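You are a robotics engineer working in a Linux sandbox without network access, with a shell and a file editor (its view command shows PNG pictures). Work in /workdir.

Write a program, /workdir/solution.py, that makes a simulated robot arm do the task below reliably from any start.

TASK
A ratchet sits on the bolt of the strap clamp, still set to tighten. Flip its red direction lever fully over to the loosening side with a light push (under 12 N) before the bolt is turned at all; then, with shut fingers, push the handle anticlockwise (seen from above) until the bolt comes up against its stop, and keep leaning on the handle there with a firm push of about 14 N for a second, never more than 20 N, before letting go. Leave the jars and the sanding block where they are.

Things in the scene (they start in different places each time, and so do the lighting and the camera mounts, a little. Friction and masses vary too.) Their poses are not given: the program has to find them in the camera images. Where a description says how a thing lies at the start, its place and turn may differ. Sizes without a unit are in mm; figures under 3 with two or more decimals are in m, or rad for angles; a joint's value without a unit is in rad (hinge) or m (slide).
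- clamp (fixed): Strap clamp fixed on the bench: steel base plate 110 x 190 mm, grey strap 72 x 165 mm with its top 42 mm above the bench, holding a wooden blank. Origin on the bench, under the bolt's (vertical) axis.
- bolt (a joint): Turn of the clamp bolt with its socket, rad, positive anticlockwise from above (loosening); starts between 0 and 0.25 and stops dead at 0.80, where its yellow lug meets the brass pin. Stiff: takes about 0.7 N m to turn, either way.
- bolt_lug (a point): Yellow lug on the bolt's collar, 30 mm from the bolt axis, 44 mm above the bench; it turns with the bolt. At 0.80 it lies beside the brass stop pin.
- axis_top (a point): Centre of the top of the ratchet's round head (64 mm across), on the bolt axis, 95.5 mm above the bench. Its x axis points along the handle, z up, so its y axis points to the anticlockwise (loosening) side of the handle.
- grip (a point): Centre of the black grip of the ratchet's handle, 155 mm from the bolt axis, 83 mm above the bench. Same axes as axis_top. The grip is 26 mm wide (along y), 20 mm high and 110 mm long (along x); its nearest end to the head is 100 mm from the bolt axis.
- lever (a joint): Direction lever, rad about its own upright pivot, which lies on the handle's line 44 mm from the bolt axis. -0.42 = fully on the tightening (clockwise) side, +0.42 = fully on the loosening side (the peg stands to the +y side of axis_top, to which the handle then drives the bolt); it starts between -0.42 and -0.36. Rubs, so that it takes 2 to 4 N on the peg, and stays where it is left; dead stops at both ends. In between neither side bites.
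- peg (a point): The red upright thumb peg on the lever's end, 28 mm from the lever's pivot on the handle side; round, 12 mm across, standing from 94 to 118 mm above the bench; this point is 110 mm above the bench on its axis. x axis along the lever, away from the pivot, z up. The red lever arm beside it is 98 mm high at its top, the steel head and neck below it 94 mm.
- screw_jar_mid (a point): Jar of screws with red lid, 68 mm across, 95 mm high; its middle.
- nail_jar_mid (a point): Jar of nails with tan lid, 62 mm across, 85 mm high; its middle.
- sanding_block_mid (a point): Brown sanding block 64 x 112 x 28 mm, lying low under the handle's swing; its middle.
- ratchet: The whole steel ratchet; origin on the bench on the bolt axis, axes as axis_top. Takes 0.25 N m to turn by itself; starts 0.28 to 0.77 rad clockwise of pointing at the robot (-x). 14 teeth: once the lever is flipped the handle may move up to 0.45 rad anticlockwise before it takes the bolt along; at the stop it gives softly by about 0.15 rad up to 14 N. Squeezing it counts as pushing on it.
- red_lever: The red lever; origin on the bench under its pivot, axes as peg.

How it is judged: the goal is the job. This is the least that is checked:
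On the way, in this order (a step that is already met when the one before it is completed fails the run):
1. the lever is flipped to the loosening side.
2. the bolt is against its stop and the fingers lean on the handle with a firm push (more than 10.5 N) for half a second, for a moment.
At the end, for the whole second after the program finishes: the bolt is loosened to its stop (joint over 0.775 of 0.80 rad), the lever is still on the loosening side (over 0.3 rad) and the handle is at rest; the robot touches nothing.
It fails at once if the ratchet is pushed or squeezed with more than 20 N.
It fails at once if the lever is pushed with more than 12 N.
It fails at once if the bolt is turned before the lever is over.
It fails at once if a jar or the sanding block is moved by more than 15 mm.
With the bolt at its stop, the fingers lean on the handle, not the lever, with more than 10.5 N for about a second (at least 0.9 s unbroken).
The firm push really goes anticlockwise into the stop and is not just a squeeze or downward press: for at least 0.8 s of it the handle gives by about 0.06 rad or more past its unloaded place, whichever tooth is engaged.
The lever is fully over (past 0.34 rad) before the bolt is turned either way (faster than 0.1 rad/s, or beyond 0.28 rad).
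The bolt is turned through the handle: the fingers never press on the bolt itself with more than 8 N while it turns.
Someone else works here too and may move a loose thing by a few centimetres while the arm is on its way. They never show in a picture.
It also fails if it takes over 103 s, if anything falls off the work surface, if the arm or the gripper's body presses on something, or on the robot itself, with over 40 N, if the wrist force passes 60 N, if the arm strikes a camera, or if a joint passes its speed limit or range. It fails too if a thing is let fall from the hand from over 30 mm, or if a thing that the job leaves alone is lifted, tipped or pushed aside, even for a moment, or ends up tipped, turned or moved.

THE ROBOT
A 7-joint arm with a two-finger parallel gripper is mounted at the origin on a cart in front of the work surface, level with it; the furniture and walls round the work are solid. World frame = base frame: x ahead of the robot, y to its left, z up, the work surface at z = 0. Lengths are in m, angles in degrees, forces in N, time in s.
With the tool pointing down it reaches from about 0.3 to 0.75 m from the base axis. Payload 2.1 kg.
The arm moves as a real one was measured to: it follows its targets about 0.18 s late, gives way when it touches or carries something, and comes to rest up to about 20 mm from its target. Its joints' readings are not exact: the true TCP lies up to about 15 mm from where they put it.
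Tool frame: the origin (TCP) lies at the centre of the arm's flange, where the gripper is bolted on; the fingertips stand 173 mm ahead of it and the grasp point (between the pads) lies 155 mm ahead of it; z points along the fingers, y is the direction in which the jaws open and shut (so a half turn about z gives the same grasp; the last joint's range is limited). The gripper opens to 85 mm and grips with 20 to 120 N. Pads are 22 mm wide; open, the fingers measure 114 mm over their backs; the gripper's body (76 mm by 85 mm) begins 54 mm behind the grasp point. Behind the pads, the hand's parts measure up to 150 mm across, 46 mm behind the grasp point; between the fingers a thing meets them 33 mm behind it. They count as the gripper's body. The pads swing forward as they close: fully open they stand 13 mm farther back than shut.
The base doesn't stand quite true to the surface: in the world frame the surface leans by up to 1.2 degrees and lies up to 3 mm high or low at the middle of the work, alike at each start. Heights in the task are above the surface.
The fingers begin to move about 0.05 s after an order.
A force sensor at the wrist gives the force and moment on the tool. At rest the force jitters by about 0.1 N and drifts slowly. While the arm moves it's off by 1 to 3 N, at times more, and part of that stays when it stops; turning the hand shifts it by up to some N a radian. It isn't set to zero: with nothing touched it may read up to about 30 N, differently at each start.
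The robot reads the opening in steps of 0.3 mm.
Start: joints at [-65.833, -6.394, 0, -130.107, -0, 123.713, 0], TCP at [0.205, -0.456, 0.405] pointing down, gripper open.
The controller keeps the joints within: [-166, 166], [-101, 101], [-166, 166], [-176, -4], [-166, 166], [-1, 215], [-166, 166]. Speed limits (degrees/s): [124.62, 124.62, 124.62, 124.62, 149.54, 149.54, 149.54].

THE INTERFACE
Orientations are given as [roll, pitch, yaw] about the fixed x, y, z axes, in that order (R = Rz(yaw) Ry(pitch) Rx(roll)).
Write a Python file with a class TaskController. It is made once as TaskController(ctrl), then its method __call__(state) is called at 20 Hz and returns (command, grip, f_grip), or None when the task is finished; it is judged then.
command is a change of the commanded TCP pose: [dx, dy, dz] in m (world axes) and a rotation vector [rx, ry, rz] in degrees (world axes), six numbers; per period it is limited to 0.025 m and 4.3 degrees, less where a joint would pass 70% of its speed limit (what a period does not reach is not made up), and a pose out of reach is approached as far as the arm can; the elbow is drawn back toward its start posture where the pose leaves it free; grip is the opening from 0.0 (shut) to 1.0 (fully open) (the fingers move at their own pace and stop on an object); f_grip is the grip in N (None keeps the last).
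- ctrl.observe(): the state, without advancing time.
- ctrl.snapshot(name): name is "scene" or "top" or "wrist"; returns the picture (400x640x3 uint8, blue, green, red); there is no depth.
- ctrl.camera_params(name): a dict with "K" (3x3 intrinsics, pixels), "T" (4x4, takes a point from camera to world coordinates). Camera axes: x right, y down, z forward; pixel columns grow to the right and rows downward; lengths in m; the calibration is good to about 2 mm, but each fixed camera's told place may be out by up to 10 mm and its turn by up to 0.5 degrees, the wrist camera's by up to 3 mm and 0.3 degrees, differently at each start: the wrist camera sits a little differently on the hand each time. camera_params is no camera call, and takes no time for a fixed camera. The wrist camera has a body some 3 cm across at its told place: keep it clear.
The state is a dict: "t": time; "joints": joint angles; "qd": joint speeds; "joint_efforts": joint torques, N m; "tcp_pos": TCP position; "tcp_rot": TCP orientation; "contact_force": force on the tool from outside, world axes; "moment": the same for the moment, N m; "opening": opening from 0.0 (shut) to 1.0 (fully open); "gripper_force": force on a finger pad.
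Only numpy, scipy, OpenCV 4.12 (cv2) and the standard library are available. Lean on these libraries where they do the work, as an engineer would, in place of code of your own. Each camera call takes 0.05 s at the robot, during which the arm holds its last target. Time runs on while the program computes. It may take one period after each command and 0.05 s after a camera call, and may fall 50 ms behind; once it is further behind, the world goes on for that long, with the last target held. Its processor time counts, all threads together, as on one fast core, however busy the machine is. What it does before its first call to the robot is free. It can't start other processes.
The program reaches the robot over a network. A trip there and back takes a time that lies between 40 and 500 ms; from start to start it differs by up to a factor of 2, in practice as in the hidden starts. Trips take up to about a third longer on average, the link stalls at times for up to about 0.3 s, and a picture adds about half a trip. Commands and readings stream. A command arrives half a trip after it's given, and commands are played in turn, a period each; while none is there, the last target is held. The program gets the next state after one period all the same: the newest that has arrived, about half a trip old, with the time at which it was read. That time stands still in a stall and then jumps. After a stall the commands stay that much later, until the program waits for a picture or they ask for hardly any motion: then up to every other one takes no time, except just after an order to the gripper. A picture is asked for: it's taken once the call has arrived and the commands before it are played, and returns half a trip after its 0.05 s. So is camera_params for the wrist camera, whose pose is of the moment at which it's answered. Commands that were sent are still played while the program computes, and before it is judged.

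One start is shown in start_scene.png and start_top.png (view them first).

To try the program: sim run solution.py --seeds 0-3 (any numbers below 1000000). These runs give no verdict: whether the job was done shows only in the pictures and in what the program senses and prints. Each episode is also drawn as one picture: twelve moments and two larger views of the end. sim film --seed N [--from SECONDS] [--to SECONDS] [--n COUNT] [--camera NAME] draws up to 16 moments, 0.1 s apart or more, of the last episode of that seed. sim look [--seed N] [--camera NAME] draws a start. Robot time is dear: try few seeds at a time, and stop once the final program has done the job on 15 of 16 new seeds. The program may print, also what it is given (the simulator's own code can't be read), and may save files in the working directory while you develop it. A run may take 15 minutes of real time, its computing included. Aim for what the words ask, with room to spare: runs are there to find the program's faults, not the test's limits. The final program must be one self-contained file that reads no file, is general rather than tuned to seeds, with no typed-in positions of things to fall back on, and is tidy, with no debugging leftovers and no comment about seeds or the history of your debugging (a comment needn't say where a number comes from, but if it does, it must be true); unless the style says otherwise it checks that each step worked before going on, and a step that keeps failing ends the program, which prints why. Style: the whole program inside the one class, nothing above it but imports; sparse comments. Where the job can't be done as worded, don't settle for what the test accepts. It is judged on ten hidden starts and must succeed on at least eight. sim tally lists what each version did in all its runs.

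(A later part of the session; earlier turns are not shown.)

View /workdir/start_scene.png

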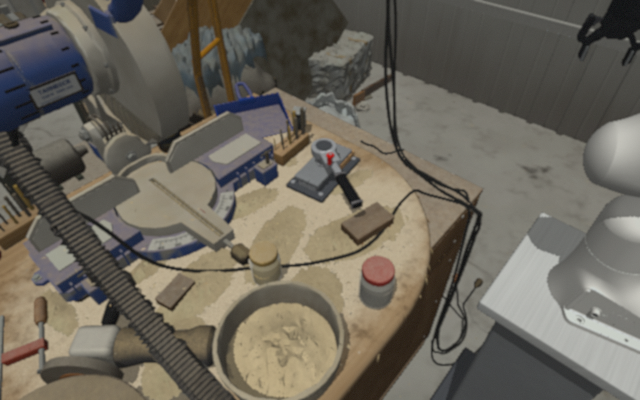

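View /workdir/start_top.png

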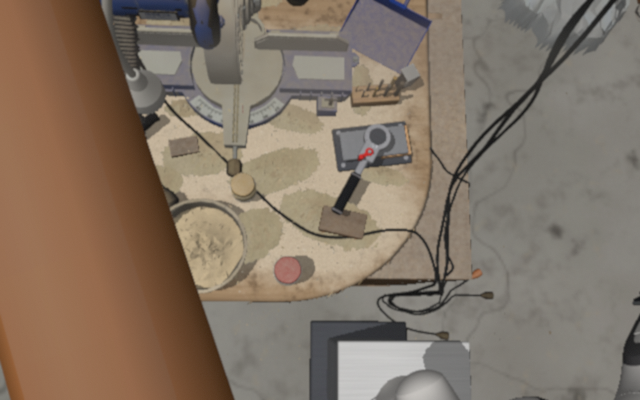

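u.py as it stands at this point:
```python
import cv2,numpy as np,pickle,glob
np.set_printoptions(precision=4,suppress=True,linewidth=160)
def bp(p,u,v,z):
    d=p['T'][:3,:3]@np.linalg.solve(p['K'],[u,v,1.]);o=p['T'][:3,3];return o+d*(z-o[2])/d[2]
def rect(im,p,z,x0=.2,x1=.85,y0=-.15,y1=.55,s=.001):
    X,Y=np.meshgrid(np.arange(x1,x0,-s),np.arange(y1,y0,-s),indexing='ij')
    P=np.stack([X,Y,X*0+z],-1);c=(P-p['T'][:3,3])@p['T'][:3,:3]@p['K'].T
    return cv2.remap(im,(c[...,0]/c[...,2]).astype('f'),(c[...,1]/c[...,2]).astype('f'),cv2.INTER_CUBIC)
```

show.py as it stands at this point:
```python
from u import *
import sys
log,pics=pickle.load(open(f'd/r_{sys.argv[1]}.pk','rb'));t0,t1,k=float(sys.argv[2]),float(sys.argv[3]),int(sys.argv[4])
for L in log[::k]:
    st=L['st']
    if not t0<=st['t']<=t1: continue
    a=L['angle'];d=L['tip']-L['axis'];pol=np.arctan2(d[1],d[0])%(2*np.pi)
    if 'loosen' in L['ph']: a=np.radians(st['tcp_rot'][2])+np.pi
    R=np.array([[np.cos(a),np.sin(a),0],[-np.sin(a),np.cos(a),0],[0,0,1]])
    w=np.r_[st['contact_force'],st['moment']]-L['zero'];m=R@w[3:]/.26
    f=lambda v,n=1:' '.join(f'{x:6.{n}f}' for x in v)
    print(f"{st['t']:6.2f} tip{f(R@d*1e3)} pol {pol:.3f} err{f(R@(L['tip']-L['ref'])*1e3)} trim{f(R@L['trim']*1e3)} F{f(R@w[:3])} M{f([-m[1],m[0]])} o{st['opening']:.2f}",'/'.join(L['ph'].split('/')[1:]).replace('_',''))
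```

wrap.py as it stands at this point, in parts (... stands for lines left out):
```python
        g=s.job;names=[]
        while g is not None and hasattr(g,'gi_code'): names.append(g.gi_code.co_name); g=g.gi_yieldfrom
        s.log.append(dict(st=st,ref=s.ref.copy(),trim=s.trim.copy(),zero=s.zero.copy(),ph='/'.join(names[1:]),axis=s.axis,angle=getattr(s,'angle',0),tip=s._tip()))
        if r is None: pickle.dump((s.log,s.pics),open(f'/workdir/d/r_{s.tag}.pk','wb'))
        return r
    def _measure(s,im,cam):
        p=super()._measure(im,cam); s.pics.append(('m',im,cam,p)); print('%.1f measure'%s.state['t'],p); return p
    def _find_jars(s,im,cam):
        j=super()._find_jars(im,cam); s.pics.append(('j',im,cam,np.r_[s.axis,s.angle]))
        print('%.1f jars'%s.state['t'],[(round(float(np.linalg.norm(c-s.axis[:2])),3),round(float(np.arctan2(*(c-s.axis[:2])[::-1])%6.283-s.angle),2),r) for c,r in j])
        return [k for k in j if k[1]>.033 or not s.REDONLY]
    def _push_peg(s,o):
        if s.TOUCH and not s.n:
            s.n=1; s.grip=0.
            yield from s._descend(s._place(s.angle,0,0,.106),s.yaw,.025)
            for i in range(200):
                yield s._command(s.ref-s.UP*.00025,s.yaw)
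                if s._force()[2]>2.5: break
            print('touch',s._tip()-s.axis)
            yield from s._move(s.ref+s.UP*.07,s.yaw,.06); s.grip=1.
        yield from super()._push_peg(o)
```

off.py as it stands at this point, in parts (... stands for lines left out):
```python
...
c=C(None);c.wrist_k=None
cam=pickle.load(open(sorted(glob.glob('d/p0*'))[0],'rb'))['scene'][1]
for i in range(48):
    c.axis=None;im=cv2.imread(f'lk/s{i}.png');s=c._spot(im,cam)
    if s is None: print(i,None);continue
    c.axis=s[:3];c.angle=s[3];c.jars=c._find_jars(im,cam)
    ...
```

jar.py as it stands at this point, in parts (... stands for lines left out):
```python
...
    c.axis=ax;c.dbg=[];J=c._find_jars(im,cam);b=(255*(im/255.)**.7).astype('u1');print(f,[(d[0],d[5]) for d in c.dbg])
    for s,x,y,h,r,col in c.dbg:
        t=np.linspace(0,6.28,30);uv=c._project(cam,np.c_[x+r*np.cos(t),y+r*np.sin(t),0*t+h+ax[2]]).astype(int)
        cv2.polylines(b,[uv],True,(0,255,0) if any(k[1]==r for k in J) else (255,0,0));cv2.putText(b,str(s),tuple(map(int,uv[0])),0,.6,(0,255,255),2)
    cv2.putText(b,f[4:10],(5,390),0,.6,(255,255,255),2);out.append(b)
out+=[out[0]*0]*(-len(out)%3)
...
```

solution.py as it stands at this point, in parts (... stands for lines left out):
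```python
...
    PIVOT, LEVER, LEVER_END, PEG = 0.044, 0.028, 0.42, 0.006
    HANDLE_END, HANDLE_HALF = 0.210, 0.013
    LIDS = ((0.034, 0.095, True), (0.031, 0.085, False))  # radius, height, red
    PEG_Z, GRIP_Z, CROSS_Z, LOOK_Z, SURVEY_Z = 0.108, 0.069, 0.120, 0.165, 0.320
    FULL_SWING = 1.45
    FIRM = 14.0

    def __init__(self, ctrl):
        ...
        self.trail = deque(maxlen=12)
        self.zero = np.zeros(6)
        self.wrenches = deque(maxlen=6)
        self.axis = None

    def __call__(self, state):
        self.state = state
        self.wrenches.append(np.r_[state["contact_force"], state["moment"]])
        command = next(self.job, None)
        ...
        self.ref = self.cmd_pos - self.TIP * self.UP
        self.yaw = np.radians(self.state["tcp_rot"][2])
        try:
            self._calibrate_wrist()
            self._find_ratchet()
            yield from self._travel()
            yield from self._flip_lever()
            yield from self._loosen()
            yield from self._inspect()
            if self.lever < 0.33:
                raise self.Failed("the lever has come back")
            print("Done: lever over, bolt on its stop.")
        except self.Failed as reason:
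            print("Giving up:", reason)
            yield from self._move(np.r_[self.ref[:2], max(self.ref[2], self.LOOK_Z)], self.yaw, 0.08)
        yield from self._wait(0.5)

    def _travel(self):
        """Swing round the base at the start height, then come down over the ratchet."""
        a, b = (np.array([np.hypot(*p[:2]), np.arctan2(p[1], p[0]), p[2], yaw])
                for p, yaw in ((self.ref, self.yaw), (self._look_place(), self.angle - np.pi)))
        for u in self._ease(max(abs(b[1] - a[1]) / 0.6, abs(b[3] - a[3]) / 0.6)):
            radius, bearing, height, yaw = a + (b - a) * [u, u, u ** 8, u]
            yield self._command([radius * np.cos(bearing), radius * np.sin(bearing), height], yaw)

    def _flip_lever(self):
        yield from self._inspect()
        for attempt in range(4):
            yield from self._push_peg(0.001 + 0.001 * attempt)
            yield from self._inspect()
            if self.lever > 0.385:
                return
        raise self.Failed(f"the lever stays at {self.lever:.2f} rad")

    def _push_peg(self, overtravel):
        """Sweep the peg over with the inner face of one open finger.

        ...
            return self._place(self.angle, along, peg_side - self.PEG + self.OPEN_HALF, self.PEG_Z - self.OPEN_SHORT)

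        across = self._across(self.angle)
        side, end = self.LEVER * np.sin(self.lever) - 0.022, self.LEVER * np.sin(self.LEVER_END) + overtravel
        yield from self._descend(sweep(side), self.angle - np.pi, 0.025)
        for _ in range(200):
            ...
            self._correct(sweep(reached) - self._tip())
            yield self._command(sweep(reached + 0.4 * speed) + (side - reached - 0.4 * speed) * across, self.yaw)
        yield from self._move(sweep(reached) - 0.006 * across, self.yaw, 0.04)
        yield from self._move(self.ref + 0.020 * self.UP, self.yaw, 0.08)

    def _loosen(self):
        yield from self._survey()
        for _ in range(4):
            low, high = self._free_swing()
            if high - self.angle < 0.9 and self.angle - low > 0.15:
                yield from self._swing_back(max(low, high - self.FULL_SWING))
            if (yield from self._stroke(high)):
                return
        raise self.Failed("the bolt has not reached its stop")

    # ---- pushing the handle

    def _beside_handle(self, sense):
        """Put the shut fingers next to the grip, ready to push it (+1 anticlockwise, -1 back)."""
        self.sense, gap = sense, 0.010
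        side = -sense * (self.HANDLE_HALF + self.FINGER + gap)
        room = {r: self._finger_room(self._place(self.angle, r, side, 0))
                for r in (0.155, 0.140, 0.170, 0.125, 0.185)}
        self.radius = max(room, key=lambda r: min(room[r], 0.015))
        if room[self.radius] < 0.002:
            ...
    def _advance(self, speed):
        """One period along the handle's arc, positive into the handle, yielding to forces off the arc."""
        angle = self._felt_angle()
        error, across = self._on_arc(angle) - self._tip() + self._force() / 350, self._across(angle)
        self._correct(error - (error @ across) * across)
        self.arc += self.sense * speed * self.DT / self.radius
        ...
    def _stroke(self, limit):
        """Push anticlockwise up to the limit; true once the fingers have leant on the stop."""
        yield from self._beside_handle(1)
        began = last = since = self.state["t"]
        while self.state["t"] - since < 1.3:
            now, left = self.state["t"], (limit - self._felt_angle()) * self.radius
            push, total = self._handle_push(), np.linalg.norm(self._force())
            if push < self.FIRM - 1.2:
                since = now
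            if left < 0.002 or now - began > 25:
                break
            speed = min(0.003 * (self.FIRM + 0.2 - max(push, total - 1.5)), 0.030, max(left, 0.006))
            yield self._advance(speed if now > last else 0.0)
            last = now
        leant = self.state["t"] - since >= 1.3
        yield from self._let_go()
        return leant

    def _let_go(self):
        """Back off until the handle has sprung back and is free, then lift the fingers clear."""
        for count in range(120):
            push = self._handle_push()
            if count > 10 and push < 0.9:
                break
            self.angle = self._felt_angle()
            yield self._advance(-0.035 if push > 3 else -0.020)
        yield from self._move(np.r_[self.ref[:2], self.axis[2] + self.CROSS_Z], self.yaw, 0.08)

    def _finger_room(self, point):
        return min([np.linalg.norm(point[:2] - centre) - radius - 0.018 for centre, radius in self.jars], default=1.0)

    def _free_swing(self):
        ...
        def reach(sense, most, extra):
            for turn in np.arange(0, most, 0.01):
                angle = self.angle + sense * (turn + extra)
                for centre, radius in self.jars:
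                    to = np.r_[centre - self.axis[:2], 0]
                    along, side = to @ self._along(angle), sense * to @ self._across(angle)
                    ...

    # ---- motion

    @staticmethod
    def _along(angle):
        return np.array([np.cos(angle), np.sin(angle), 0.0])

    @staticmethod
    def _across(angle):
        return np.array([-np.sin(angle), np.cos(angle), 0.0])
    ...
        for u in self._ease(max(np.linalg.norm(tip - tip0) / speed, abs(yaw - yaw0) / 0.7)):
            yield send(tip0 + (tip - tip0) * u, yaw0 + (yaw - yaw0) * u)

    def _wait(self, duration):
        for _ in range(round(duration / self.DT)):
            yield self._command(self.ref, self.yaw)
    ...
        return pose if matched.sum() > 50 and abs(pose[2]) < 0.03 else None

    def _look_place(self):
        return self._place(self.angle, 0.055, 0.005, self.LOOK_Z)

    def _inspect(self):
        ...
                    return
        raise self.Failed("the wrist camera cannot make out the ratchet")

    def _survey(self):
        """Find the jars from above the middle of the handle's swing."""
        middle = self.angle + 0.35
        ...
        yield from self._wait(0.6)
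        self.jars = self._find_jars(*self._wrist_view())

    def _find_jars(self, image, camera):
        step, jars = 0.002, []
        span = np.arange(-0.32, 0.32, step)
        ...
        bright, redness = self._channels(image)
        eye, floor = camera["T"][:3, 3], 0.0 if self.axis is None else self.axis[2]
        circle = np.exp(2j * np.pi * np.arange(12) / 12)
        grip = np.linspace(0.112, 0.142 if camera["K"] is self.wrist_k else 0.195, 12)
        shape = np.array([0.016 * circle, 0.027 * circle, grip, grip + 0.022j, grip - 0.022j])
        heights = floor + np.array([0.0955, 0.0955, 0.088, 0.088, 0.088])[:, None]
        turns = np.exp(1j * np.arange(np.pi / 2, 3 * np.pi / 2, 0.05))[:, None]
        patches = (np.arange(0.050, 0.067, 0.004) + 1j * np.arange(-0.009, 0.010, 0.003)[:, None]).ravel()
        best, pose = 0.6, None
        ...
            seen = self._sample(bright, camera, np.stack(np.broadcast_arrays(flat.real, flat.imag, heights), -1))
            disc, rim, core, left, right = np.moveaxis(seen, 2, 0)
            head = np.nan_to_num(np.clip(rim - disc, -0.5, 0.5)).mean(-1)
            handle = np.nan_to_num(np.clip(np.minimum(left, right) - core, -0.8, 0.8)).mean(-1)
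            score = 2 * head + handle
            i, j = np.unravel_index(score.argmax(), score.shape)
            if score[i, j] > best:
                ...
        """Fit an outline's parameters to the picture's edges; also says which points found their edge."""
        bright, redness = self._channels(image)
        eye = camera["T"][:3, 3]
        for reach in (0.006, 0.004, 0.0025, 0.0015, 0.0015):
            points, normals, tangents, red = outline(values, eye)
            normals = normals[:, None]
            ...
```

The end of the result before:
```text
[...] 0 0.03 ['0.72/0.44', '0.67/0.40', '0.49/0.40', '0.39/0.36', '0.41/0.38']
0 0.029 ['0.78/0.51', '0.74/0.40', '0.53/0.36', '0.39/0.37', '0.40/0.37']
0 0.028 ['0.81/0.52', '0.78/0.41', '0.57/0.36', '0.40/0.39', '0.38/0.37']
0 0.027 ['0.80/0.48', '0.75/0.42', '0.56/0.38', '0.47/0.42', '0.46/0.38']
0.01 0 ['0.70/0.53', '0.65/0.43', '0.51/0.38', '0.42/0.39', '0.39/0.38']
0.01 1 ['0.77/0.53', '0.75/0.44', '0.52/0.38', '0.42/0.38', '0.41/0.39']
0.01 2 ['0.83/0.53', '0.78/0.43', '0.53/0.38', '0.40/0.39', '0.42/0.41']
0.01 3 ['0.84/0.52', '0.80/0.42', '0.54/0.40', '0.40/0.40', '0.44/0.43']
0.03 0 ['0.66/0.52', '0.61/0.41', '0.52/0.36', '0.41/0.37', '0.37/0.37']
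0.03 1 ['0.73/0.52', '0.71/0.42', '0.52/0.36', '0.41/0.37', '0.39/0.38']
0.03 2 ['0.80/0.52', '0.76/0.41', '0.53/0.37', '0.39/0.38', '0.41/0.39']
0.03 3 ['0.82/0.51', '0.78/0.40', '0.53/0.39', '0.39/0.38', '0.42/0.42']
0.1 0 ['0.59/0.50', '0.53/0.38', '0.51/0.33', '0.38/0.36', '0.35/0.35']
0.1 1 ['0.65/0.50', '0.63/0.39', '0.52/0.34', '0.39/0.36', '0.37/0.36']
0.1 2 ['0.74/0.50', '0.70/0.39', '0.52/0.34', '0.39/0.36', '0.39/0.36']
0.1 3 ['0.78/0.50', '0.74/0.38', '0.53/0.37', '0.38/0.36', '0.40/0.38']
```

```bash
cd /workdir; cat > edit2.py <<'E'
s=open('solution.py').read()
def rep(a,b):
    global s
    assert s.count(a)==1,(a,s.count(a)); s=s.replace(a,b)
def block(a,b,t):
    global s
    i=s.index(a); j=s.index(b,i); s=s[:i]+t+s[j:]
rep("= 0.108, 0.069,","= 0.109, 0.070,")
rep("        self.axis = None\n","        self.axis = None\n        self.jars = {}\n        self.driven = 0.0\n")
block('        try:\n            self._calibrate','    def _travel','''        try:
            self._calibrate_wrist()
            self._find_ratchet()
            yield from self._travel()
            yield from self._inspect()
            yield from self._attempt(self._flip_lever, 4)
            yield from self._attempt(self._loosen, 2)
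            yield from self._inspect()
            if self.lever < 0.33:
                raise self.Failed("the lever has come back")
            print("Done: lever over, bolt on its stop.")
        except self.Failed as reason:
            print("Giving up:", reason)
            yield from self._rise(self.LOOK_Z)
        yield from self._wait(0.5)

    def _attempt(self, step, tries):
        for _ in range(tries - 1):
            try:
                return (yield from step())
            except self.Failed as reason:
                print("Trying again:", reason)
            yield from self._rise(self.CROSS_Z)
            yield from self._inspect()
        yield from step()

''')
block('    def _flip_lever','    def _push_peg','''    def _flip_lever(self):
        yield from self._push_peg()
        yield from self._inspect()
        if self.lever < 0.38:
            raise self.Failed(f"the lever stands at {self.lever:.2f} rad")

''')
rep("def _push_peg(self, overtravel)","def _push_peg(self)")
rep("+ overtravel","+ 0.0015")
rep("        yield from self._move(self.ref + 0.020 * self.UP, self.yaw, 0.08)\n","        yield from self._rise(self.CROSS_Z)\n")
block('    def _loosen','    # ---- pushing','''    def _loosen(self):
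        """One stroke if there is room; if a jar stands in the swing, ratchet to and fro short of it."""
        yield from self._survey(self.angle + 0.35)
        if self._free_swing()[1] - self.angle < self.FULL_SWING:
            yield from self._survey(self.angle - 0.6)
        for _ in range(4):
            low, high = self._free_swing()
            if high - low < self.TOOTH + 0.15:
                raise self.Failed("the jars leave the handle too little room to ratchet")
            if high - self.angle < 2 * self.TOOTH and self.angle - low > 0.15:
                yield from self._swing_back(max(low, high - self.FULL_SWING))
            if (yield from self._stroke(high)):
                if self.driven < 0.4:
                    raise self.Failed("the handle jammed before the bolt can have reached its stop")
                return
        raise self.Failed("the bolt has not reached its stop")

''')
rep("    FULL_SWING = 1.45\n","    TOOTH, FULL_SWING = 2 * np.pi / 14, 1.45\n")
rep("(0.155, 0.140, 0.170, 0.125, 0.185)","(0.155, 0.140, 0.170, 0.128, 0.185, 0.116, 0.197)")
rep("self._force() / 350","self._force() / 450")
block('        began = last = since','    def _let_go','''        began = last = since = self.state["t"]
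        angle = self._felt_angle()
        while self.state["t"] - since < 1.0:
            now, before, angle = self.state["t"], angle, self._felt_angle()
            push, total, left = self._handle_push(), np.linalg.norm(self._force()), (limit - angle) * self.radius
            if push * self.radius > 0.5:
                self.driven += angle - before
            if push < self.FIRM - 1.0:
                since = now
            if left < 0.002 or now - began > 25:
                break
            speed = min(0.003 * (self.FIRM + 0.3 - max(push, total - 1.5)), 0.030, max(left, 0.006))
            yield self._advance(speed if now > last else 0.0)  # hold still while the link stalls
            last = now
        leant = self.state["t"] - since >= 1.0
        yield from self._let_go()
        return leant

''')
rep("        yield from self._move(np.r_[self.ref[:2], self.axis[2] + self.CROSS_Z], self.yaw, 0.08)\n","        yield from self._rise(self.CROSS_Z)\n")
rep("    def _wait(self","""    def _rise(self, height):
        floor = 0.0 if self.axis is None else self.axis[2]
        yield from self._move(np.r_[self.ref[:2], max(self.ref[2], floor + height)], self.yaw, 0.08)

    def _wait(self""")
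rep("for centre, radius in self.jars], default=1.0)","for radius, centre in self.jars.items()],\n                   default=1.0)")
rep("for centre, radius in self.jars:","for radius, centre in self.jars.items():")
rep("0.055, 0.005, self.LOOK_Z","0.047, 0.005, self.LOOK_Z")
block('    def _survey','    @staticmethod\n    def _project','''    def _survey(self, angle):
        """Look for the jars from high above the given part of the handle's swing."""
        yield from self._move(self._place(angle, 0.145, 0, self.SURVEY_Z), angle - np.pi, 0.15)
        yield from self._wait(0.6)
        self.jars.update(self._find_jars(*self._wrist_view()))

    def _find_jars(self, image, camera):
        """Lid centres by jar radius: circles of the right size and colour in a plan view at lid height."""
        step, jars = 0.0015, {}
        span = np.arange(-0.28, 0.28, step)
        x, y = np.meshgrid(self.axis[0] + span, self.axis[1] + span)
        offsets = step * (np.arange(-27, 28) + 1j * np.arange(-27, 28)[:, None])
        smooth = cv2.GaussianBlur(image.astype("f"), (0, 0), 1.0) + 6
        for radius, height, red in self.LIDS:
            pixels = self._project(camera, np.dstack([x, y, np.full_like(x, self.axis[2] + height)])).astype("f")
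            plan = cv2.remap(smooth, pixels, None, cv2.INTER_LINEAR, borderValue=(np.nan,) * 3)
            b, g, r = cv2.split(np.log(plan))
            # Edge directions as doubled angles, correlated with those of the lid's flat top.
            edges = np.nan_to_num(sum((cv2.Sobel(c, -1, 1, 0) + 1j * cv2.Sobel(c, -1, 0, 1)) ** 2
                                      for c in (g, 2 * (r - b), 2 * (r - g))))
            edges /= abs(edges) + 0.04
            ring = np.exp(-((abs(offsets) - radius + 0.003) / step) ** 2 + 2j * np.angle(offsets))
            ring /= abs(ring).sum()
            score = cv2.filter2D(edges.real, -1, ring.real) + cv2.filter2D(edges.imag, -1, ring.imag)
            b, g, r = cv2.split(cv2.blur(np.nan_to_num(plan), (19, 19)))
            score *= (r > 1.3 * g) if red else (r < 1.3 * g) & (r > 1.25 * b)
            best = np.unravel_index(score.argmax(), score.shape)
            if score[best] > (0.35 if red else 0.53):
                jars[radius] = np.array([x[best], y[best]])
        return jars

''')
rep('0.142 if camera["K"] is self.wrist_k else 0.195','0.195')
rep('''            handle = np.nan_to_num(np.clip(np.minimum(left, right) - core, -0.8, 0.8)).mean(-1)
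''','''            contrast = np.clip(np.minimum(left, right) - core, -0.8, 0.8)
            handle = np.nansum(contrast, -1) / np.maximum(np.isfinite(contrast).sum(-1), 4)
''')
rep("np.arange(np.pi / 2, 3 * np.pi / 2, 0.05)","np.arange(1.2, 5.1, 0.04)")
rep("(0.006, 0.004, 0.0025, 0.0015, 0.0015)","(0.006, 0.006, 0.004, 0.004, 0.0025, 0.0015, 0.0015)")
open('solution.py','w').write(s)
w=open('wrap.py').read()
w=w[:w.index('    def _find_jars')]+'''    def _find_jars(s,im,cam):
        j=super()._find_jars(im,cam); s.pics.append(('j',im,cam,np.r_[s.axis,s.angle]))
        print('%.1f jars'%s.state['t'],[(round(float(np.linalg.norm(c-s.axis[:2])),3),round(float(np.arctan2(*(c-s.axis[:2])[::-1])%6.283-s.angle),2),r) for r,c in j.items()])
        return j
    def _free_swing(s):
        r=super()._free_swing(); print('  swing',np.array(r),'at %.3f'%s.angle); return r
    def _let_go(s):
        print('%.1f let go: push %.1f felt %.3f driven %.2f r %.3f'%(s.state['t'],s._handle_push(),s._felt_angle(),s.driven,s.radius))
        yield from super()._let_go(); print('   free at %.3f'%s.angle)
    def _spot(s,im,cam):
        if s.axis is None: s.pics.append(('s',im,cam,None))
        return super()._spot(im,cam)
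'''
w=w.replace("        if r is None: pickle","        if r is None: s.pics.append(('e',s.ctrl.snapshot('scene'),None,None)); pickle")
open('wrap.py','w').write(w)
E
python3 edit2.py; sed -i 's/for r,c in j/for r,c in j/; s/any(k\[1\]==r for k in J)/r in J/' jar.py
cat > off2.py <<'E'
from u import *
from solution import TaskController as C
c=C(None);cam=pickle.load(open(sorted(glob.glob('d/p0*'))[0],'rb'))['scene'][1]
print([i for i in range(48) if c._spot(cv2.imread(f'lk/s{i}.png'),cam) is None])
for f in sorted(glob.glob('d/r_*')):
    for k,im,cam,p in pickle.load(open(f,'rb'))[1]:
        if k=='m': print(f,p,c._measure(im,cam))
E
python3 off2.py; cat solution.py wrap.py > dev.py; sim run dev.py --seeds 1;sim run dev.py --seeds 8;
```

```text
[]
d/r_0.0949.pk [ 0.6446  0.0836  0.0061  2.523  -0.4098] [ 0.6446  0.0836  0.0061  2.523  -0.4098]
d/r_0.0949.pk [0.6438 0.0851 0.006  2.5333 0.4303] [0.6438 0.0851 0.006  2.5333 0.4303]
d/r_0.0949.pk [0.6443 0.0841 0.0059 3.6524 0.4285] [0.6443 0.0841 0.0059 3.6524 0.4285]
d/r_0.1008.pk [ 0.6248  0.1637  0.0031  3.0108 -0.3903] [ 0.6225  0.1643  0.0072  3.0108 -0.386 ]
d/r_0.1008.pk [ 0.623   0.1659  0.0055  3.2406 -0.0851] [ 0.622   0.1662  0.0073  3.2438 -0.0984]
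d/r_0.1008.pk [0.6241 0.1652 0.0039 3.3416 0.4371] [0.6223 0.1652 0.0073 3.3416 0.4272]
d/r_0.1008.pk [0.6237 0.1655 0.0043 4.1486 0.4344] [0.6229 0.1646 0.0066 4.1496 0.4182]
d/r_0.1057.pk [ 0.6216  0.107   0.0053  2.7773 -0.3198] [ 0.6209  0.1074  0.0065  2.806  -0.3906]
d/r_0.1057.pk [0.6208 0.1084 0.0067 2.8111 0.4296] [0.6208 0.1084 0.0067 2.8111 0.4296]
d/r_0.1057.pk [0.6213 0.1075 0.006  4.0089 0.4215] [0.6213 0.1075 0.006  4.0089 0.4215]
seed 1: ran (71.81 s, 0.48 s of it while the program computed)
  peaks (forces smoothed over 0.04 s; joint_speed as a share of its limit): {'wrist_N': 14.59, 'joint_speed': 0.47}
  printed:
    tag 0.1187
    4.3 measure [ 0.5301  0.2401  0.0083  3.0289 -0.3667]
    14.7 measure [0.5302 0.2409 0.009  3.0798 0.3941]
    17.0 jars [(0.208, 0.38, 0.034)]
      swing [2.0798 3.1498] at 3.080
    19.3 jars [(0.206, 0.35, 0.034), (0.168, -1.62, 0.031)]
      swing [2.0798 3.1198] at 3.080
    28.4 let go: push 5.9 felt 2.360 driven 0.00 r 0.128
       free at 2.365
    41.2 let go: push 6.2 felt 3.107 driven 0.50 r 0.155
       free at 3.101
      swing [2.1008 3.1208] at 3.101
    50.8 let go: push 5.8 felt 2.358 driven 0.50 r 0.128
       free at 2.364
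    64.8 let go: push 13.8 felt 3.026 driven 0.89 r 0.155
       free at 2.900
    69.2 measure [0.5298 0.2415 0.0088 2.8874 0.4375]
    Done: lever over, bolt on its stop.
seed 1 drawn, picture: /workdir/pics/film_8_1.png
1 run
seed 8: ran (39.95 s, 0.42 s of it while the program computed)
  peaks (forces smoothed over 0.04 s; joint_speed as a share of its limit): {'wrist_N': 14.43, 'joint_speed': 0.29}
  printed:
    tag 0.0882
    4.0 measure [ 0.5378  0.1624  0.0061  2.5645 -0.3903]
    14.8 measure [0.538  0.1635 0.007  2.5937 0.4355]
    17.1 jars [(0.165, -0.69, 0.034), (0.25, -1.01, 0.031)]
      swing [2.4737 4.2937] at 2.594
      swing [2.4737 4.2937] at 2.594
    33.2 let go: push 13.9 felt 3.478 driven 0.73 r 0.155
       free at 3.351
    37.3 measure [0.5369 0.1632 0.0075 3.3289 0.4339]
    Done: lever over, bolt on its stop.
seed 8 drawn, picture: /workdir/pics/film_9_8.png
1 run
```

View /workdir/pics/film_8_1.png

```bash
cd /workdir; python3 show.py 0.1187 8 14 5 | cut -c1-165;python3 show.py 0.1187 21 44 7 | cut -c1-165
```

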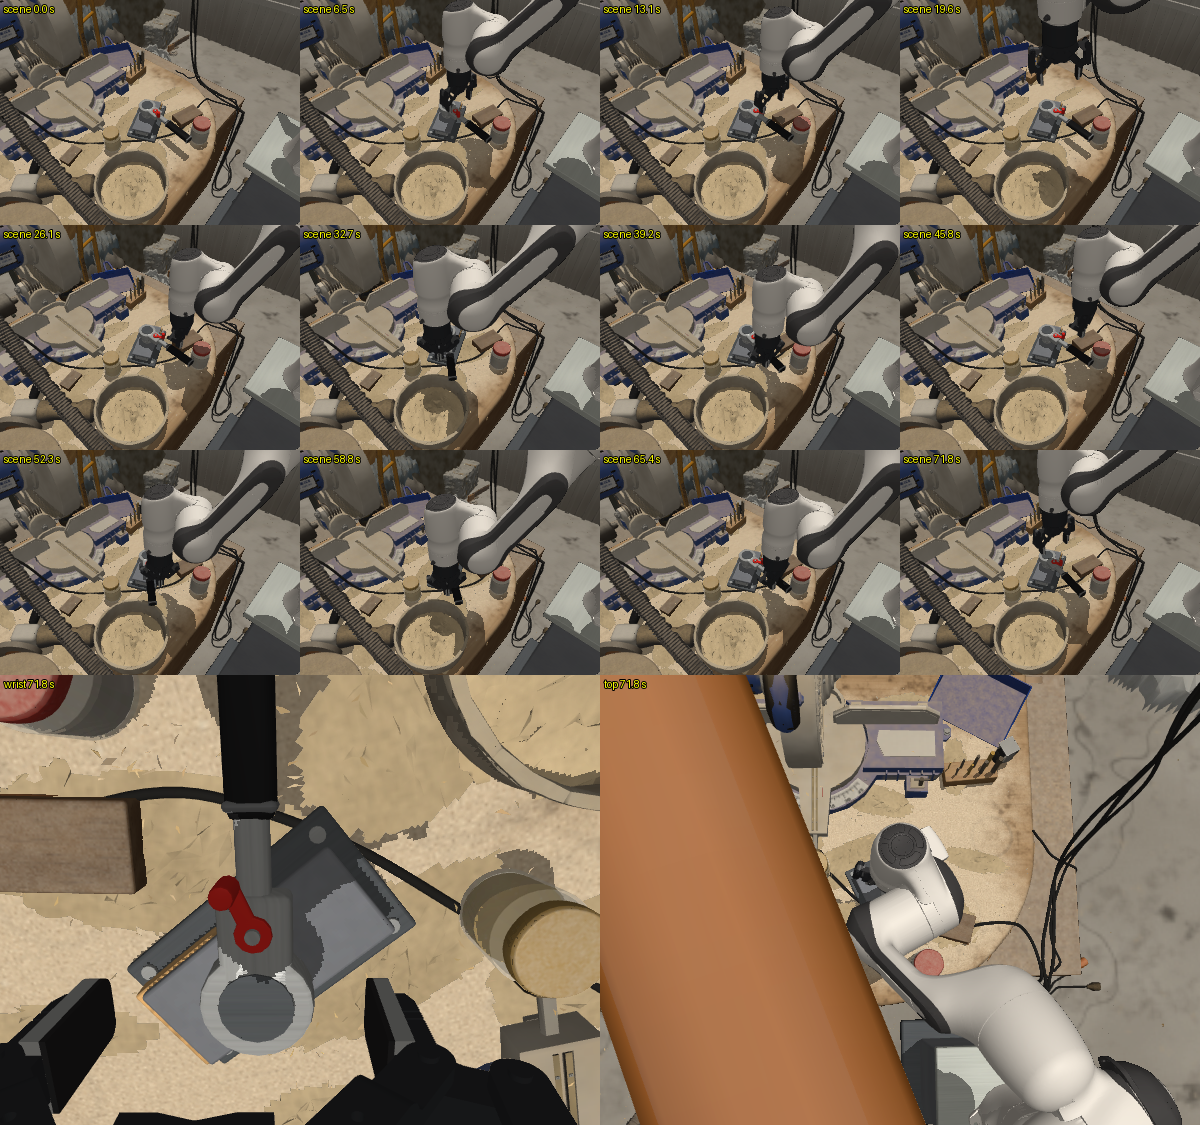

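```text
  8.20 tip  53.2    9.7   93.3 pol 3.209 err  -7.4   -5.6   -2.7 trim  -0.9   -0.4    2.6 F  -0.3   -0.8   -0.1 M   0.0   -0.1 o1.00 fliplever/pushpeg
  8.44 tip  53.7   12.2   91.6 pol 3.252 err  -8.7   -6.1   -4.4 trim   0.8   -0.4    3.8 F  -0.0   -0.3   -0.2 M  -0.0   -0.1 o1.00 fliplever/pushpeg
  8.68 tip  56.4   14.9   91.7 pol 3.288 err  -7.9   -6.3   -4.3 trim   2.4   -0.4    5.3 F  -0.3   -0.3   -0.3 M   0.0   -0.1 o1.00 fliplever/pushpeg
  8.95 tip  60.1   18.2   93.6 pol 3.323 err  -6.4   -6.1   -2.4 trim   3.5   -0.4    6.3 F  -0.0   -0.2   -0.3 M   0.0   -0.1 o1.00 fliplever/pushpeg
  9.20 tip  63.6   21.3   95.1 pol 3.352 err  -5.1   -5.9   -0.9 trim   4.3   -0.4    6.8 F  -0.5   -0.4    0.4 M   0.0   -0.1 o1.00 fliplever/pushpeg
  9.44 tip  66.8   24.3   96.0 pol 3.378 err  -4.1   -5.9    0.0 trim   4.6   -0.4    6.9 F  -0.0   -0.2    0.3 M   0.1   -0.1 o1.00 fliplever/pushpeg
  9.70 tip  68.7   25.9   96.4 pol 3.390 err  -3.3   -7.3    0.4 trim   4.7   -0.4    6.8 F  -1.3   -1.5   -0.2 M  -0.9   -1.2 o1.00 fliplever/pushpeg
  9.95 tip  69.8   27.4   96.5 pol 3.403 err  -3.2   -8.9    0.5 trim   4.6   -0.4    6.6 F  -1.1   -1.8   -0.9 M  -1.1   -1.7 o1.00 fliplever/pushpeg
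 10.20 tip  70.9   29.8   96.4 pol 3.426 err  -3.7   -9.5    0.4 trim   4.7   -0.4    6.5 F  -1.4   -2.1   -0.1 M  -0.8   -1.9 o1.00 fliplever/pushpeg
 10.45 tip  72.0   32.6   96.3 pol 3.454 err  -3.0   -9.6    0.3 trim   5.0   -0.4    6.4 F  -1.3   -2.3   -0.1 M  -0.9   -1.9 o1.00 fliplever/pushpeg
 10.70 tip  72.9   35.8   96.3 pol 3.485 err  -2.1   -9.5    0.3 trim   5.6   -0.4    6.3 F  -1.4   -2.0   -0.5 M  -1.2   -1.9 o1.00 fliplever/pushpeg
 10.95 tip  73.4   38.7   96.2 pol 3.514 err  -1.6   -9.5    0.2 trim   6.2   -0.4    6.2 F  -1.7   -2.6   -0.5 M  -1.2   -2.1 o1.00 fliplever/pushpeg
 11.20 tip  73.6   41.4   96.1 pol 3.542 err  -1.4   -9.0    0.1 trim   6.7   -0.4    6.2 F  -1.8   -2.5   -0.7 M  -1.5   -2.2 o1.00 fliplever/pushpeg
 11.44 tip  73.5   43.1   96.0 pol 3.559 err  -1.5   -9.1   -0.0 trim   7.1   -0.4    6.1 F  -2.2   -2.9   -1.2 M  -1.8   -2.9 o1.00 fliplever/pushpeg
 11.70 tip  73.5   44.1   95.9 pol 3.569 err  -1.5   -9.5   -0.1 trim   7.6   -0.4    6.2 F  -2.2   -3.3   -1.7 M  -2.1   -3.2 o1.00 fliplever/pushpeg
 11.95 tip  73.4   45.2   95.9 pol 3.581 err  -1.6   -9.7   -0.1 trim   8.1   -0.4    6.2 F  -2.7   -3.5   -1.6 M  -2.3   -3.4 o1.00 fliplever/pushpeg
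 12.20 tip  73.3   46.1   95.8 pol 3.590 err  -1.7  -10.0   -0.2 trim   8.6   -0.4    6.3 F  -3.0   -4.2   -2.0 M  -2.7   -3.6 o1.00 fliplever/pushpeg
 12.45 tip  73.3   46.9   95.8 pol 3.598 err  -1.7  -10.5   -0.2 trim   9.2   -0.4    6.3 F  -3.2   -4.1   -1.6 M  -2.8   -3.8 o1.00 fliplever/pushpeg
 12.70 tip  73.4   48.0   95.9 pol 3.608 err  -1.6  -10.6   -0.1 trim   9.7   -0.4    6.4 F  -3.1   -4.3   -1.4 M  -3.0   -3.8 o1.00 fliplever/pushpeg
 12.95 tip  73.6   49.1   96.0 pol 3.618 err  -1.4   -4.8   -0.0 trim  10.0   -0.4    6.4 F  -3.6   -4.6   -1.8 M  -3.3   -3.8 o1.00 fliplever/pushpeg/move
 13.20 tip  73.8   49.9   96.2 pol 3.624 err  -1.2    7.3    0.2 trim  10.0   -0.4    6.4 F  -3.0   -3.5   -1.4 M  -2.8   -3.4 o1.00 fliplever/pushpeg/move
 13.44 tip  77.4   47.4   95.7 pol 3.579 err   2.4    4.8  -24.3 trim  10.0   -0.4    6.4 F   0.4    0.6   -0.2 M   0.2    0.1 o1.00 fliplever/pushpeg/rise/move
 13.70 tip  80.4   42.9   99.6 pol 3.519 err  14.6   12.7  -35.3 trim  10.0   -0.4    6.4 F  -0.0   -0.1   -1.8 M   0.2   -0.1 o1.00 fliplever/inspect/move
 13.95 tip  79.9   42.5  120.3 pol 3.518 err  29.2   32.4  -38.6 trim  10.0   -0.4    6.4 F   0.8    0.0   -0.0 M   0.3    0.2 o1.00 fliplever/inspect/move
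 21.27 tip 130.1   18.4  178.6 pol 3.080 err  10.7  -31.0   49.2 trim   9.9    0.5    6.4 F  -0.7   -0.5   -1.0 M  -0.1   -0.0 o0.00 loosen/swingback/besidehandle/de
 21.62 tip 137.5   25.4  141.3 pol 3.264 err  12.1  -12.3   21.3 trim   9.9   -0.9    6.4 F   0.2    0.8   -0.7 M  -0.0    0.2 o0.00 loosen/swingback/besidehandle/de
 21.97 tip 141.2   26.1  126.1 pol 3.317 err  13.9   -5.0    6.1 trim   7.1   -1.0    6.1 F   0.1   -0.3   -0.4 M   0.0    0.1 o0.00 loosen/swingback/besidehandle/de
 22.32 tip 140.5   26.0  126.2 pol 3.320 err  13.1   -4.6    6.2 trim   0.9    1.1    3.5 F  -0.2   -0.6   -0.1 M   0.0    0.0 o0.00 loosen/swingback/besidehandle/de
 22.67 tip 137.0   29.5  124.3 pol 3.350 err   9.6   -1.0    4.3 trim  -4.2    2.3    1.0 F  -0.2   -0.1    0.4 M   0.0    0.1 o0.00 loosen/swingback/besidehandle/de
 23.02 tip 133.8   32.3  120.4 pol 3.375 err   6.3    1.7    0.4 trim  -7.7    2.0    0.1 F   0.0   -0.5    0.3 M   0.0    0.1 o0.00 loosen/swingback/besidehandle/de
 23.38 tip 129.8   32.5  119.3 pol 3.383 err   2.3    1.9    2.1 trim  -9.6    1.1    0.3 F   0.2    0.4    0.2 M  -0.0   -0.0 o0.00 loosen/swingback/besidehandle/de
 23.72 tip 127.2   32.1  118.3 pol 3.385 err  -0.2    1.5   15.4 trim  -9.9    0.3    0.6 F   0.2    0.4   -0.0 M  -0.0   -0.0 o0.00 loosen/swingback/besidehandle/de
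 24.07 tip 124.9   31.5  107.4 pol 3.384 err  -2.4    0.8   22.8 trim  -9.2   -0.2    0.7 F   0.2    0.1    0.3 M   0.0   -0.1 o0.00 loosen/swingback/besidehandle/de
 24.43 tip 123.0   30.5   89.3 pol 3.381 err  -4.4   -0.1   17.7 trim  -7.6   -0.4    0.8 F  -0.5    0.7   -0.2 M  -0.0   -0.0 o0.00 loosen/swingback/besidehandle/de
 24.77 tip 122.6   29.4   74.9 pol 3.375 err  -4.9   -0.9    4.9 trim  -5.4   -0.1    0.7 F  -0.8    0.3   -0.5 M  -0.0   -0.1 o0.00 loosen/swingback/besidehandle/de
 25.12 tip 123.2   28.7   71.0 pol 3.370 err  -4.3   -1.4    1.0 trim  -3.3    0.5    0.6 F  -0.2    0.1   -0.0 M  -0.1   -0.1 o0.00 loosen/swingback/besidehandle/de
 25.47 tip 124.6   28.8   69.9 pol 3.369 err  -3.0   -1.2   -0.1 trim  -1.7    1.1    0.4 F   0.0    0.2    0.1 M  -0.1   -0.1 o0.00 loosen/swingback/besidehandle/de
 25.82 tip 126.0   29.2   68.7 pol 3.370 err  -1.8    6.7   -1.3 trim  -1.3    1.1    0.7 F  -0.0   -0.0    0.2 M  -0.0   -0.0 o0.00 loosen/swingback
 26.17 tip 127.3   26.4   68.6 pol 3.352 err  -0.7   22.1   -1.4 trim  -0.7    1.1    1.3 F  -0.0   -0.1   -0.1 M  -0.0    0.1 o0.00 loosen/swingback
 26.52 tip 131.9   14.7   69.1 pol 3.266 err   4.7   28.8   -0.9 trim  -1.4    1.2    1.4 F  -0.9    1.6   -1.1 M  -0.7    1.5 o-0.00 loosen/swingback
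 26.88 tip 132.0   11.3   69.4 pol 3.164 err   5.7   33.1   -0.6 trim  -2.7    1.1    0.8 F   1.7    2.3    0.3 M   0.8    2.2 o-0.00 loosen/swingback
 27.22 tip 131.7    3.1   69.6 pol 3.018 err   6.8   31.5   -0.4 trim  -2.0    0.8    2.4 F   2.0    2.6    1.8 M   2.1    2.1 o-0.00 loosen/swingback
 27.57 tip 132.1    3.9   70.2 pol 2.880 err   7.0   31.4    0.2 trim  -0.8    0.3    3.7 F   1.8    3.0    0.6 M   2.0    2.1 o-0.00 loosen/swingback
 27.93 tip 132.5    4.4   70.7 pol 2.741 err   7.2   31.1    0.7 trim  -0.3    0.2    3.8 F   1.4    3.8    0.5 M   1.3    2.0 o-0.00 loosen/swingback
 28.27 tip 132.7    4.4   71.1 pol 2.610 err   7.5   31.4    1.1 trim  -0.1    0.1    3.8 F   0.7    4.3    0.2 M   1.5    2.0 o-0.00 loosen/swingback
 28.62 tip 133.0   17.1   71.6 pol 2.571 err   4.7   18.7    1.6 trim   0.1    0.1    6.2 F   1.7   13.3    5.7 M   2.7   10.7 o-0.00 loosen/swingback/letgo/letgo
 28.97 tip 132.5   25.1   71.8 pol 2.571 err   4.0    6.9    1.8 trim   0.7    0.1    9.4 F   1.5   11.2    3.8 M   2.9    8.9 o-0.00 loosen/swingback/letgo/letgo
 29.32 tip 132.5   25.6   71.8 pol 2.574 err   3.9   -5.0    1.8 trim   1.5    0.0   12.1 F   0.8    5.7    0.9 M   2.1    3.3 o-0.00 loosen/swingback/letgo/letgo
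 29.68 tip 130.4   26.6   73.3 pol 2.581 err   1.9   -7.4   -9.6 trim   1.5    0.1   11.8 F  -1.4    1.3   -0.2 M   0.1   -0.4 o0.00 loosen/swingback/letgo/letgo/ris
 30.02 tip 129.8   29.5   79.9 pol 2.601 err   1.3   -4.8  -39.1 trim   1.5    0.1   11.8 F  -1.4    1.5   -0.7 M   0.2   -0.1 o0.00 loosen/swingback/letgo/letgo/ris
 30.37 tip 130.1   30.0  116.1 pol 2.604 err  -1.8    6.5   -3.9 trim   1.5    0.1   11.8 F  -1.7    1.2    0.8 M   0.2   -0.1 o0.00 loosen/stroke/besidehandle/desce
 30.73 tip 130.3   30.1  127.5 pol 2.601 err -10.9   34.6    7.5 trim   1.5    0.1   11.8 F  -1.0    2.3   -0.2 M   0.1    0.1 o0.00 loosen/stroke/besidehandle/desce
 31.07 tip 138.6   12.8  131.0 pol 2.444 err -12.1   41.1   11.0 trim   1.5    0.1   11.8 F  -1.2    1.9    0.4 M   0.2   -0.0 o0.00 loosen/stroke/besidehandle/desce
 31.43 tip 149.9  -13.2  129.3 pol 2.239 err  -4.3   18.9    9.3 trim   1.5    0.1   11.8 F  -1.2    2.4    1.3 M   0.2   -0.2 o0.00 loosen/stroke/besidehandle/desce
 31.77 tip 154.3  -25.5  127.9 pol 2.154 err  -0.2    5.1    7.9 trim   1.2   -0.1   10.2 F  -1.4    2.0    0.0 M   0.2   -0.2 o0.00 loosen/stroke/besidehandle/desce
 32.12 tip 154.3  -25.9  127.6 pol 2.150 err  -0.3    4.5    7.6 trim   1.3   -2.1    6.7 F  -1.1    2.1   -0.1 M   0.2   -0.1 o0.00 loosen/stroke/besidehandle/desce
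 32.48 tip 154.3  -26.0  124.4 pol 2.149 err  -0.3    4.4    4.4 trim   1.5   -4.2    4.0 F  -1.1    2.1    0.3 M   0.1   -0.1 o0.00 loosen/stroke/besidehandle/desce
 32.83 tip 154.2  -27.6  121.5 pol 2.140 err  -0.4    2.8    5.7 trim   1.6   -5.8    2.7 F  -0.2   -0.0    0.0 M   0.0   -0.0 o0.00 loosen/stroke/besidehandle/desce
 33.17 tip 154.3  -28.4  118.4 pol 2.135 err  -0.2    2.0   18.1 trim   1.7   -6.8    2.5 F   0.3    0.0    0.4 M   0.0   -0.1 o0.00 loosen/stroke/besidehandle/desce
 33.52 tip 154.7  -27.7  105.2 pol 2.139 err   0.1    2.7   23.0 trim   1.7   -8.1    2.6 F   1.0    0.4    0.2 M   0.0   -0.1 o0.00 loosen/stroke/besidehandle/desce
 33.87 tip 154.7  -29.4   86.7 pol 2.129 err   0.2    1.0   16.0 trim   1.7   -8.9    2.7 F  -0.0   -0.3   -0.0 M   0.0   -0.2 o0.00 loosen/stroke/besidehandle/desce
 34.23 tip 154.8  -30.1   72.7 pol 2.124 err   0.2    0.2    2.7 trim   1.6   -9.1    2.9 F   0.1    0.5   -0.2 M   0.0   -0.2 o0.00 loosen/stroke/besidehandle/desce
 34.58 tip 154.8  -30.4   70.8 pol 2.122 err   0.2   -0.0    0.8 trim   1.5   -9.1    2.9 F  -0.1    0.1    0.4 M  -0.0   -0.2 o0.00 loosen/stroke/besidehandle/desce
 34.92 tip 154.8  -30.6   71.0 pol 2.121 err   0.1   -9.2    1.0 trim   1.4   -9.1    2.5 F   0.0   -0.1   -0.1 M  -0.0    0.0 o0.00 loosen/stroke
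 35.26 tip 154.8  -30.3   70.9 pol 2.122 err  -0.1  -19.6    0.9 trim   1.3   -9.1    2.0 F  -0.0   -0.1   -0.1 M   0.0   -0.1 o0.00 loosen/stroke
 35.62 tip 155.1  -24.8   65.2 pol 2.156 err   0.0  -24.6   -4.8 trim   1.4   -9.1    3.0 F  -0.2   -0.2   -0.1 M   0.0   -0.1 o0.00 loosen/stroke
 35.98 tip 155.4  -17.0   64.4 pol 2.207 err   0.8  -27.2   -5.6 trim   1.7   -9.1    5.1 F   0.1   -2.2   -1.5 M  -0.1   -2.0 o-0.00 loosen/stroke
 36.33 tip 155.6  -14.3   65.6 pol 2.264 err   1.3  -28.8   -4.4 trim   1.8   -9.1    5.4 F  -0.5   -2.0   -2.2 M   0.0   -1.9 o-0.00 loosen/stroke
 36.67 tip 155.9  -12.0   66.8 pol 2.330 err   1.8  -29.0   -3.2 trim   1.5   -9.2    5.4 F  -0.8   -1.8   -0.9 M  -0.6   -1.8 o-0.00 loosen/stroke
 37.02 tip 156.1  -12.4   67.1 pol 2.396 err   2.1  -29.3   -2.9 trim   0.6   -9.3    5.3 F   0.1   -2.1   -0.9 M  -0.1   -1.7 o-0.00 loosen/stroke
 37.36 tip 156.1  -15.5   67.0 pol 2.439 err   2.0  -33.3   -3.0 trim   0.3   -9.3    4.6 F   0.9   -5.4   -2.3 M   0.5   -4.3 o-0.00 loosen/stroke
 37.73 tip 155.9  -19.0   66.9 pol 2.473 err   1.7  -37.3   -3.1 trim   0.2   -9.3    3.2 F   0.7   -8.0   -3.3 M   0.7   -6.5 o-0.00 loosen/stroke
 38.07 tip 155.9  -16.6   66.7 pol 2.522 err   2.0  -37.8   -3.3 trim   0.5   -9.2    2.0 F   1.5   -7.7   -2.9 M   0.8   -6.4 o-0.00 loosen/stroke
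 38.42 tip 155.8  -15.6   66.5 pol 2.576 err   2.1  -37.7   -3.5 trim   0.9   -9.2    1.6 F   1.2   -8.3   -1.7 M   1.0   -6.3 o-0.00 loosen/stroke
 38.77 tip 155.7  -15.7   66.3 pol 2.629 err   2.0  -37.9   -3.7 trim   1.4   -9.2    1.7 F   1.0   -8.0   -1.0 M   1.0   -6.3 o-0.00 loosen/stroke
 39.12 tip 155.6  -15.6   66.1 pol 2.685 err   1.8  -37.5   -3.9 trim   1.7   -9.2    1.5 F   0.8   -8.2   -1.9 M   0.8   -6.3 o-0.00 loosen/stroke
 39.48 tip 155.5  -15.8   65.9 pol 2.740 err   1.7  -37.4   -4.1 trim   1.9   -9.2    1.4 F   0.6   -9.0   -2.2 M   0.6   -6.3 o-0.00 loosen/stroke
 39.82 tip 155.3  -16.2   65.7 pol 2.792 err   1.5  -37.5   -4.3 trim   2.0   -9.3    1.3 F   0.7   -8.7   -1.8 M   0.5   -6.3 o-0.00 loosen/stroke
 40.17 tip 155.2  -15.9   65.5 pol 2.841 err   1.3  -35.3   -4.5 trim   2.1   -9.4    1.2 F   0.3   -8.7   -2.1 M   0.1   -6.3 o-0.00 loosen/stroke
 40.52 tip 155.1  -18.3   65.4 pol 2.880 err   0.7  -33.5   -4.6 trim   1.9   -9.4    1.3 F  -0.4   -8.8   -2.6 M   0.1   -6.3 o-0.00 loosen/stroke
 40.88 tip 155.0  -19.6   65.2 pol 2.911 err   0.4  -31.0   -4.8 trim   1.8   -9.5    1.0 F  -0.3   -9.0   -1.8 M  -0.1   -6.2 o-0.00 loosen/stroke
 41.22 tip 154.8  -22.5   65.2 pol 2.929 err  -0.2  -26.3   -4.8 trim   1.6   -9.6    1.4 F  -1.1   -8.6   -2.1 M  -0.2   -6.2 o-0.00 loosen/stroke/letgo/letgo
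 41.58 tip 154.6  -24.1   65.1 pol 2.940 err  -0.7  -12.3   -4.9 trim   1.5   -9.6    1.8 F  -0.6   -8.4   -2.1 M  -0.1   -5.8 o-0.00 loosen/stroke/letgo/letgo
 41.92 tip 154.7  -25.2   65.1 pol 2.939 err  -0.8   -1.8   -4.9 trim   1.5   -9.6    2.5 F  -2.0   -5.2   -0.8 M  -1.5   -2.6 o-0.00 loosen/stroke/letgo/letgo
 42.27 tip 155.8  -31.0   66.2 pol 2.913 err   1.1   -1.2   -7.5 trim   0.4   -9.6    3.3 F  -1.1   -2.9    0.1 M  -0.4   -0.4 o-0.00 loosen/stroke/letgo/letgo/rise/
 42.62 tip 155.3  -35.8   67.9 pol 2.889 err   0.7   -5.1  -44.3 trim   0.3   -9.6    3.3 F  -0.2   -2.4   -0.2 M   0.3    0.3 o0.00 loosen/stroke/letgo/letgo/rise/m
 42.98 tip 151.9  -38.6   90.6 pol 2.867 err  -0.5  -12.7  -29.4 trim   0.3   -9.6    3.3 F  -0.7   -1.7   -0.2 M   0.2    0.3 o0.00 loosen/swingback/besidehandle/de
 43.33 tip 151.2  -39.2  118.2 pol 2.863 err   9.1  -37.5   -1.8 trim   0.3   -9.6    3.3 F  -0.2   -2.3    0.1 M   0.3    0.3 o0.00 loosen/swingback/besidehandle/de
 43.67 tip 143.8  -26.5  117.6 pol 2.929 err  13.5  -52.7   -2.4 trim   0.4   -9.6    3.3 F   0.0   -2.0    0.6 M   0.3    0.2 o0.00 loosen/swingback/besidehandle/de
```

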